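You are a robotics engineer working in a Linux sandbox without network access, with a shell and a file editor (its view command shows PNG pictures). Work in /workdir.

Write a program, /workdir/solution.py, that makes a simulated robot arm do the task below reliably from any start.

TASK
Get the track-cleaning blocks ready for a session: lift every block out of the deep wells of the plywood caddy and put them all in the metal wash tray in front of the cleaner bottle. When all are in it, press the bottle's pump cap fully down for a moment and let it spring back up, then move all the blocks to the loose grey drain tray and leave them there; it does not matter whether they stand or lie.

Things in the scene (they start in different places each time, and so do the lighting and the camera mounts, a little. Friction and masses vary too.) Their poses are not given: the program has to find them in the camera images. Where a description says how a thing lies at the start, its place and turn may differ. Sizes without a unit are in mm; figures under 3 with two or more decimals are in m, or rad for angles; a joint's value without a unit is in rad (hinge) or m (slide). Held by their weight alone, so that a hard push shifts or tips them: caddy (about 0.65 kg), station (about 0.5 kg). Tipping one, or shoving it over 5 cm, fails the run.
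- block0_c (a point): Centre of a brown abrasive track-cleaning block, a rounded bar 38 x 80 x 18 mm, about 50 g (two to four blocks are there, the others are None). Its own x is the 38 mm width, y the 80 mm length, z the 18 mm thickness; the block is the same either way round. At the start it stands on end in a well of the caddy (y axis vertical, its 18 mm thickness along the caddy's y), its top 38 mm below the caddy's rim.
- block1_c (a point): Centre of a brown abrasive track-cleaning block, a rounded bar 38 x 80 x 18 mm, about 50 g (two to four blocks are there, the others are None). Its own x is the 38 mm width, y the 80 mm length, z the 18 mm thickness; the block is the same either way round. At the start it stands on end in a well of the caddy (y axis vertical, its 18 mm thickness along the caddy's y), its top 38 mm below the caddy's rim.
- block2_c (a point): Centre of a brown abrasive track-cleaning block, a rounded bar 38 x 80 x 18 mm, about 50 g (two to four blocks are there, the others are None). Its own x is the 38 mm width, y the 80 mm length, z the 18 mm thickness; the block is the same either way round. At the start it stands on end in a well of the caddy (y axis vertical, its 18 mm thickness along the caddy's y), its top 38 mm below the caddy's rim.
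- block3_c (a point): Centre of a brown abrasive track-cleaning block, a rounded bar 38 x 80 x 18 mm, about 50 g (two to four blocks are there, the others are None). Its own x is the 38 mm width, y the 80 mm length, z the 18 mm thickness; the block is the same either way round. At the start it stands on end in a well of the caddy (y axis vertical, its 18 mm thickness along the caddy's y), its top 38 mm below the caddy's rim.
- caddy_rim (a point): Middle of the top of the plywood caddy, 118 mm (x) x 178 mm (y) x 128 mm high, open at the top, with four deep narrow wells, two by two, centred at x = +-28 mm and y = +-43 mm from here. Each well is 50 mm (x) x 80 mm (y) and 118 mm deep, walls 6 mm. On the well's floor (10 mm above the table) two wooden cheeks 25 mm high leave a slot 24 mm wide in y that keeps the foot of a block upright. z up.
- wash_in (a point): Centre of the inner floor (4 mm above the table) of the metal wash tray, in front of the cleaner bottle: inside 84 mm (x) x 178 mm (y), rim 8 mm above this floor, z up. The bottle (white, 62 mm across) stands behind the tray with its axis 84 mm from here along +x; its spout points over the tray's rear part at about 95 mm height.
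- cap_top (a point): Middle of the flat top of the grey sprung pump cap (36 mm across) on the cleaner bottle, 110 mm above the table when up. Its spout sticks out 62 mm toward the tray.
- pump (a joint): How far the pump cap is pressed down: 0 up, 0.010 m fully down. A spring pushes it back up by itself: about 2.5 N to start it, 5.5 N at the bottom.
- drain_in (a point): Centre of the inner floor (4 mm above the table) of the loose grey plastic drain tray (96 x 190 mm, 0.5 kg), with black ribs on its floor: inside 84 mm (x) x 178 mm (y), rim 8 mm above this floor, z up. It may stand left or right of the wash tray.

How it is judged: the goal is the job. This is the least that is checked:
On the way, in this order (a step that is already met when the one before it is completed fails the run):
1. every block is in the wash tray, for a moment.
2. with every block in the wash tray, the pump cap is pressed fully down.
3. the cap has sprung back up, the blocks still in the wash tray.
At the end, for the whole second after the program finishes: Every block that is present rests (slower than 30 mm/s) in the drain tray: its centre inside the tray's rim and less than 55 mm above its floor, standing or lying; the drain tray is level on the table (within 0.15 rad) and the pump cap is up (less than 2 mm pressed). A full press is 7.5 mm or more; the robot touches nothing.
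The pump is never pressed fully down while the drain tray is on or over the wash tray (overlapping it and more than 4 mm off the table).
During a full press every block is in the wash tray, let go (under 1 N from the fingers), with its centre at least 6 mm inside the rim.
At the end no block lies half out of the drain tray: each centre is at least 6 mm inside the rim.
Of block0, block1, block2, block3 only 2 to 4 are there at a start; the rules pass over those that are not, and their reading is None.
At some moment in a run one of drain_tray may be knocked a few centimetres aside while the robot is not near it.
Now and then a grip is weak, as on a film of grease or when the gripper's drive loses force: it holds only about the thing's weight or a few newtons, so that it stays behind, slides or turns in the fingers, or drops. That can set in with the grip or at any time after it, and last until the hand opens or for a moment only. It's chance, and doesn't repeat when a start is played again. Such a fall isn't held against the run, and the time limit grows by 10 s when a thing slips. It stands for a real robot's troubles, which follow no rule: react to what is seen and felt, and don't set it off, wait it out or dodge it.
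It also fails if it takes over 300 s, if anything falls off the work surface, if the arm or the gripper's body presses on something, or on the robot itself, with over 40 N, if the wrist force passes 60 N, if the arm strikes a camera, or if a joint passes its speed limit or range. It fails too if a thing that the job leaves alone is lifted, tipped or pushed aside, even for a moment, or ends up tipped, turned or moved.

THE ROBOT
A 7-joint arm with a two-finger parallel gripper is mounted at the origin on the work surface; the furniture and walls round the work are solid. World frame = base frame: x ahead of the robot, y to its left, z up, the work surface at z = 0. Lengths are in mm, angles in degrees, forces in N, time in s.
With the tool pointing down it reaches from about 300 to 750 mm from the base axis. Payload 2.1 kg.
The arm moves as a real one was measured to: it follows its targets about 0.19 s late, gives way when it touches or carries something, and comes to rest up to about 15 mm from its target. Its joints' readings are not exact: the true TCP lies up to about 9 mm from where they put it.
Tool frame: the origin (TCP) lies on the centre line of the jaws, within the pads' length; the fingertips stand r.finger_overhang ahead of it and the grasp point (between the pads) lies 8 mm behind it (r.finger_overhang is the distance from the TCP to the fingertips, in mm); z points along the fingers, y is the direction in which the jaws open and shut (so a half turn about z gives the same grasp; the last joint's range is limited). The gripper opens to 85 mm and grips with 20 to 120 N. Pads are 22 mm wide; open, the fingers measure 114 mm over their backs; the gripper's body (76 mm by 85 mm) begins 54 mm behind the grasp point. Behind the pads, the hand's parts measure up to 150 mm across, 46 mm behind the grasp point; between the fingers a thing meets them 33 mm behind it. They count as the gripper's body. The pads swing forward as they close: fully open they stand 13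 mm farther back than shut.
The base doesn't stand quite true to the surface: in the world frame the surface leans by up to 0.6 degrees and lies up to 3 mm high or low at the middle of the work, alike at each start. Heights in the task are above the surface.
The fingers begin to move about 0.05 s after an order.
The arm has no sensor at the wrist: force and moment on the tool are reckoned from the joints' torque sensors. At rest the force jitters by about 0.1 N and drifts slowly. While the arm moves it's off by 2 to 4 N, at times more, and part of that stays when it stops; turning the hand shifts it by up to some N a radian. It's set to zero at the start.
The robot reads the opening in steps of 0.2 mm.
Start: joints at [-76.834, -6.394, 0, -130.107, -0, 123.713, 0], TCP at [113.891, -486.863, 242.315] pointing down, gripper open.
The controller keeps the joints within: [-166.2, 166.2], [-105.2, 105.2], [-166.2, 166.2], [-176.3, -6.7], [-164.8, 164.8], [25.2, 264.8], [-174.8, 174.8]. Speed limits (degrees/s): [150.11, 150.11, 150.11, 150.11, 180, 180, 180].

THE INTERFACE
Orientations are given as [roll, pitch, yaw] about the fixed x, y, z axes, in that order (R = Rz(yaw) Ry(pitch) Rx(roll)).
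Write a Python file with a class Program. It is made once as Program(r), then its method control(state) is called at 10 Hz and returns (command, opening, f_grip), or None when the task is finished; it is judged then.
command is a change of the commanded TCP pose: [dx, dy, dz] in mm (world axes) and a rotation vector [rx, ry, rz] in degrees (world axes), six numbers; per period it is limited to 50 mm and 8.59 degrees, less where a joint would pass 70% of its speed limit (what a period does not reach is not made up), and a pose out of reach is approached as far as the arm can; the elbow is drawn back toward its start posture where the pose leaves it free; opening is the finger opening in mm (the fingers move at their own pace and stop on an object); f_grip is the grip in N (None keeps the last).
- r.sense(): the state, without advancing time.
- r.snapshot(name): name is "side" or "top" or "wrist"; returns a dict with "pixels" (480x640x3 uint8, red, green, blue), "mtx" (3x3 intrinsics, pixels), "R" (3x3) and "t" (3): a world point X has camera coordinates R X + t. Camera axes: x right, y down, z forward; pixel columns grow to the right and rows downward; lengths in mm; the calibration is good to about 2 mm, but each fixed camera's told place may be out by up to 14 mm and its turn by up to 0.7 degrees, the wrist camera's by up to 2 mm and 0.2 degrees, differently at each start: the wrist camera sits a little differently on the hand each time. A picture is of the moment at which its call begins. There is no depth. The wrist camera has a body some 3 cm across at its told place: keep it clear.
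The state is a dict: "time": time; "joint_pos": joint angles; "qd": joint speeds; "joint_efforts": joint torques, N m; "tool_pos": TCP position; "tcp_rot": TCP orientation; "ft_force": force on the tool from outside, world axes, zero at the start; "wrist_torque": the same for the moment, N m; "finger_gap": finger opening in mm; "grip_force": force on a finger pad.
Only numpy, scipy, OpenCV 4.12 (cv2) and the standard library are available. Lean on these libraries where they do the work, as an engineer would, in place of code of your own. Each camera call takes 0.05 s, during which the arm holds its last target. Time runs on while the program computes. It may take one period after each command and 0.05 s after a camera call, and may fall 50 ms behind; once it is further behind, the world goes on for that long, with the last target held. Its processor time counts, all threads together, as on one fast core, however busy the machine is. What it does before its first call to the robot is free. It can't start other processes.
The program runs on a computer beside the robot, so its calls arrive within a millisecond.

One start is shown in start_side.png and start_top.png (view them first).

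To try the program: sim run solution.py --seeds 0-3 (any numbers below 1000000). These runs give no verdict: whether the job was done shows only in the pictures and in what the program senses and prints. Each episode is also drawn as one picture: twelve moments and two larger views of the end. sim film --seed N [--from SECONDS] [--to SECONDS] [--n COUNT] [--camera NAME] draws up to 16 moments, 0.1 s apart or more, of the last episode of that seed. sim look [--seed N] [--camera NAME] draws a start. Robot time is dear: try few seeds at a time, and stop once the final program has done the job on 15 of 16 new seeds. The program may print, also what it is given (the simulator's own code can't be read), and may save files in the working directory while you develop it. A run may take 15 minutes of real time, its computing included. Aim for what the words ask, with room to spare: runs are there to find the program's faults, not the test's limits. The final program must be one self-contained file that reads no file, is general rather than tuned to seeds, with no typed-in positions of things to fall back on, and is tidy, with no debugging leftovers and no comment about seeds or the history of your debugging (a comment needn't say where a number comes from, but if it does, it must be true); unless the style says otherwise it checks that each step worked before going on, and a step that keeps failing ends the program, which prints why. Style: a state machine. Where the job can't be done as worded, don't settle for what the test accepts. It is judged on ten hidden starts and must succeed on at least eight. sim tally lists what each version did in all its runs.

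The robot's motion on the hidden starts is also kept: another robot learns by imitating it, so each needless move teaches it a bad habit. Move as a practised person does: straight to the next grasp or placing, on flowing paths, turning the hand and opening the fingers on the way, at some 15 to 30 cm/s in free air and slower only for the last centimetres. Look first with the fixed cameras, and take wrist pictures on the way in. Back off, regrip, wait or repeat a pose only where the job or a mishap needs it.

```bash
cd /workdir; ls -la; sim --help; nproc; python3 --version
```

View /workdir/start_side.png

View /workdir/start_top.png

```text
total 1008
drwxr-xr-x  3 agent agent   4096 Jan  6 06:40 .
drwxr-xr-x 23 root  root    4096 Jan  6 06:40 ..
drwxr-xr-x  2 agent agent   4096 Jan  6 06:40 pics
-rw-r--r--  1 agent agent 557898 Jan  1  1970 start_side.png
-rw-r--r--  1 agent agent 456384 Jan  1  1970 start_top.png
usage: sim [-h] {run,look,film,tally} ...

positional arguments:
  {run,look,film,tally}

options:
  -h, --help            show this help message and exit
4
Python 3.13.15
```

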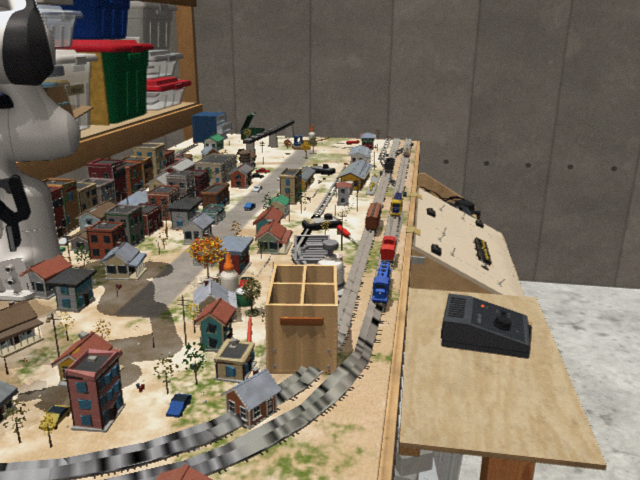

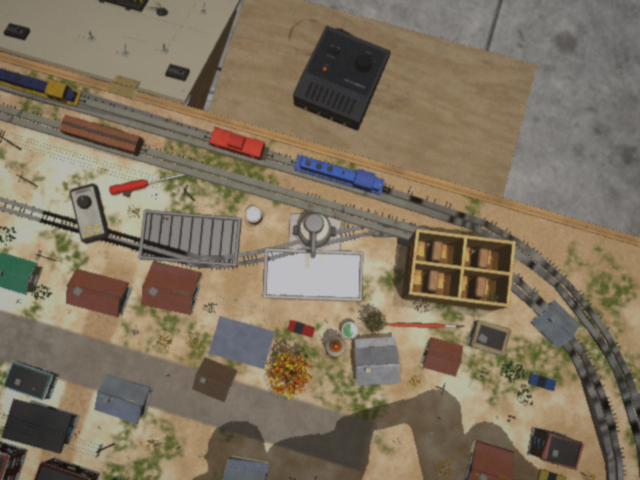

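```bash
cd /workdir; for c in run look film tally; do sim $c --help; done; ls pics; sim tally; python3 -c "import cv2,scipy,numpy;print(cv2.__version__,scipy.__version__,numpy.__version__)"; pip list 2>/dev/null
```

```text
usage: sim run [-h] [--seeds SEEDS] [--film] program

positional arguments:
  program

options:
  -h, --help     show this help message and exit
  --seeds SEEDS
  --film
usage: sim look [-h] [--seed SEED] [--camera CAMERA]

options:
  -h, --help       show this help message and exit
  --seed SEED
  --camera CAMERA
usage: sim film [-h] [--seed SEED] [--from START] [--to STOP] [--n N]
                [--camera CAMERA]

options:
  -h, --help       show this help message and exit
  --seed SEED
  --from START
  --to STOP
  --n N
  --camera CAMERA
usage: sim tally [-h] [program]

positional arguments:
  program

options:
  -h, --help  show this help message and exit
no runs yet
4.12.0 1.16.1 2.3.5
```

```bash
cd /workdir; mkdir -p d; cat > cap.py <<'E'
import numpy as np, pickle, os, glob
class Program:
    def __init__(s,r):
        s.r=r
        d={n:r.snapshot(n) for n in ("top","side","wrist")}
        d['state']=r.sense(); d['fo']=r.finger_overhang
        k=len(glob.glob('/workdir/d/start*.pkl'))
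        pickle.dump(d,open('/workdir/d/start%03d.pkl'%k,'wb'))
        if k==0:
            print(d['state'],r.finger_overhang,[a for a in dir(r) if a[0]!='_'])
        for n in ("top","side","wrist"):
            c=d[n]; print(n,(-c['R'].T@c['t']).round(1),c['R'].round(3).tolist(),c['mtx'].round(1).tolist())
    def control(s,st): return None
E
time sim run cap.py --seeds 0-7; ls d pics
```

```text
seed 0: ran (1.45 s)
  peaks (forces smoothed over 0.04 s; joint_speed as a share of its limit): {'wrist_N': 0.05, 'joint_speed': 0.0}
  printed:
    {'time': 0.15, 'joint_pos': array([-7.68337290e+01, -6.28972157e+00, -4.06901121e-05, -1.30135403e+02,
            6.34170429e-05,  1.23722631e+02, -7.23244770e-05]), 'qd': array([ 0.06269419,  0.10932276, -0.08635064,  0.07830389,  0.17804032,
            0.05676438,  0.00184252]), 'joint_efforts': array([  0.05052722, -27.06420907,  -0.09033408,  23.08456587,
             0.62015873,   2.45402792,  -0.02982548]), 'tool_pos': array([ 113.81617413, -486.54656198,  241.1956161 ]), 'tcp_rot': array([-1.79999943e+02,  1.23051345e-01, -7.68337323e+01]), 'ft_force': array([0.01346914, 0.01849923, 0.01248936]), 'wrist_torque': array([-0.00179201, -0.00976761, -0.00333427]), 'grip_force': 0.0, 'finger_gap': 85.491} 11.0 ['PlanningError', 'finger_overhang', 'sense', 'snapshot']
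    top [ 467.   -48.7 1410. ] [[-0.003, -1.0, 0.007], [-0.993, 0.002, -0.121], [0.121, -0.008, -0.993]] [[733.5, 0.0, 328.4], [0.0, 733.5, 245.8], [0.0, 0.0, 1.0]]
    side [  489.2 -1307.    553.5] [[0.994, -0.103, -0.028], [-0.061, -0.339, -0.939], [0.087, 0.935, -0.344]] [[598.4, 0.0, 317.2], [0.0, 598.4, 240.3], [0.0, 0.0, 1.0]]
    wrist [  95.4 -404.6  373.3] [[0.974, 0.227, -0.0], [0.215, -0.921, 0.324], [0.073, -0.316, -0.946]] [[499.6, 0.0, 313.3], [0.0, 499.6, 245.4], [0.0, 0.0, 1.0]]
seed 1: ran (1.45 s)
  peaks (forces smoothed over 0.04 s; joint_speed as a share of its limit): {'wrist_N': 0.05, 'joint_speed': 0.0}
  printed:
    top [ 456.9  -56.5 1399.2] [[-0.019, -1.0, 0.006], [-0.995, 0.018, -0.098], [0.098, -0.007, -0.995]] [[733.5, 0.0, 328.4], [0.0, 733.5, 245.8], [0.0, 0.0, 1.0]]
    side [  507.  -1302.7   577.6] [[0.996, -0.09, -0.014], [-0.047, -0.376, -0.925], [0.078, 0.922, -0.379]] [[598.4, 0.0, 317.2], [0.0, 598.4, 240.3], [0.0, 0.0, 1.0]]
    wrist [  95.4 -404.6  373.3] [[0.974, 0.227, -0.0], [0.215, -0.921, 0.324], [0.073, -0.316, -0.946]] [[499.6, 0.0, 313.3], [0.0, 499.6, 245.4], [0.0, 0.0, 1.0]]
seed 2: ran (1.45 s)
  peaks (forces smoothed over 0.04 s; joint_speed as a share of its limit): {'wrist_N': 0.05, 'joint_speed': 0.0}
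  printed:
    top [ 450.2  -67.6 1437.1] [[-0.031, -1.0, -0.002], [-0.992, 0.031, -0.122], [0.122, -0.001, -0.993]] [[733.5, 0.0, 328.4], [0.0, 733.5, 245.8], [0.0, 0.0, 1.0]]
    side [  514.3 -1302.9   574.1] [[0.996, -0.094, -0.012], [-0.043, -0.338, -0.94], [0.084, 0.936, -0.341]] [[598.4, 0.0, 317.2], [0.0, 598.4, 240.3], [0.0, 0.0, 1.0]]
    wrist [  95.4 -404.6  373.3] [[0.974, 0.227, -0.0], [0.215, -0.921, 0.324], [0.073, -0.316, -0.946]] [[499.6, 0.0, 313.3], [0.0, 499.6, 245.4], [0.0, 0.0, 1.0]]
seed 3: ran (1.45 s)
  peaks (forces smoothed over 0.04 s; joint_speed as a share of its limit): {'wrist_N': 0.05, 'joint_speed': 0.0}
  printed:
    top [ 464.5  -67.6 1430.3] [[-0.012, -1.0, 0.007], [-0.994, 0.011, -0.105], [0.105, -0.008, -0.994]] [[733.5, 0.0, 328.4], [0.0, 733.5, 245.8], [0.0, 0.0, 1.0]]
    side [  488.7 -1301.8   572.2] [[0.995, -0.098, 0.029], [-0.009, -0.369, -0.929], [0.102, 0.924, -0.368]] [[598.4, 0.0, 317.2], [0.0, 598.4, 240.3], [0.0, 0.0, 1.0]]
    wrist [  95.4 -404.6  373.3] [[0.974, 0.227, -0.0], [0.215, -0.921, 0.324], [0.073, -0.316, -0.946]] [[499.6, 0.0, 313.3], [0.0, 499.6, 245.4], [0.0, 0.0, 1.0]]
seed 4: ran (1.45 s)
  peaks (forces smoothed over 0.04 s; joint_speed as a share of its limit): {'wrist_N': 0.05, 'joint_speed': 0.0}
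  printed:
    top [ 460.7  -59.5 1392.3] [[-0.038, -0.999, 0.01], [-0.992, 0.036, -0.124], [0.123, -0.014, -0.992]] [[733.5, 0.0, 328.4], [0.0, 733.5, 245.8], [0.0, 0.0, 1.0]]
    side [  495.7 -1304.2   578.4] [[0.996, -0.093, 0.016], [-0.018, -0.355, -0.935], [0.093, 0.93, -0.355]] [[598.4, 0.0, 317.2], [0.0, 598.4, 240.3], [0.0, 0.0, 1.0]]
    wrist [  95.4 -404.6  373.3] [[0.974, 0.227, -0.0], [0.215, -0.921, 0.324], [0.073, -0.316, -0.946]] [[499.6, 0.0, 313.3], [0.0, 499.6, 245.4], [0.0, 0.0, 1.0]]
seed 5: ran (1.45 s)
  peaks (forces smoothed over 0.04 s; joint_speed as a share of its limit): {'wrist_N': 0.05, 'joint_speed': 0.0}
  printed:
    top [ 437.7  -60.5 1424.7] [[-0.025, -1.0, 0.008], [-0.991, 0.024, -0.131], [0.131, -0.011, -0.991]] [[733.5, 0.0, 328.4], [0.0, 733.5, 245.8], [0.0, 0.0, 1.0]]
    side [  513.6 -1313.8   568. ] [[0.997, -0.073, -0.018], [-0.042, -0.342, -0.939], [0.063, 0.937, -0.344]] [[598.4, 0.0, 317.2], [0.0, 598.4, 240.3], [0.0, 0.0, 1.0]]
    wrist [  95.4 -404.6  373.3] [[0.974, 0.227, -0.0], [0.215, -0.921, 0.324], [0.073, -0.316, -0.946]] [[499.6, 0.0, 313.3], [0.0, 499.6, 245.4], [0.0, 0.0, 1.0]]
seed 6: ran (1.45 s)
  peaks (forces smoothed over 0.04 s; joint_speed as a share of its limit): {'wrist_N': 0.05, 'joint_speed': 0.0}
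  printed:
    top [ 441.9  -77.2 1431.4] [[0.027, -1.0, 0.008], [-0.993, -0.028, -0.118], [0.118, -0.005, -0.993]] [[733.5, 0.0, 328.4], [0.0, 733.5, 245.8], [0.0, 0.0, 1.0]]
    side [  488.8 -1304.4   584. ] [[0.995, -0.097, 0.011], [-0.025, -0.359, -0.933], [0.095, 0.928, -0.359]] [[598.4, 0.0, 317.2], [0.0, 598.4, 240.3], [0.0, 0.0, 1.0]]
    wrist [  95.4 -404.6  373.3] [[0.974, 0.227, -0.0], [0.215, -0.921, 0.324], [0.073, -0.316, -0.946]] [[499.6, 0.0, 313.3], [0.0, 499.6, 245.4], [0.0, 0.0, 1.0]]
seed 7: ran (1.45 s)
  peaks (forces smoothed over 0.04 s; joint_speed as a share of its limit): {'wrist_N': 0.05, 'joint_speed': 0.0}
  printed:
    top [ 456.2  -51.8 1398. ] [[-0.012, -0.999, 0.032], [-0.994, 0.009, -0.112], [0.111, -0.033, -0.993]] [[733.5, 0.0, 328.4], [0.0, 733.5, 245.8], [0.0, 0.0, 1.0]]
    side [  489.  -1321.6   552.7] [[0.997, -0.081, 0.019], [-0.009, -0.335, -0.942], [0.082, 0.939, -0.334]] [[598.4, 0.0, 317.2], [0.0, 598.4, 240.3], [0.0, 0.0, 1.0]]
    wrist [  95.4 -404.6  373.3] [[0.974, 0.227, -0.0], [0.215, -0.921, 0.324], [0.073, -0.316, -0.946]] [[499.6, 0.0, 313.3], [0.0, 499.6, 245.4], [0.0, 0.0, 1.0]]
8 run
d:
start000.pkl
start001.pkl
start002.pkl
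start003.pkl
start004.pkl
start005.pkl
start006.pkl
start007.pkl

pics:

real	1m0.556s
user	0m0.093s
sys	0m0.025s
```

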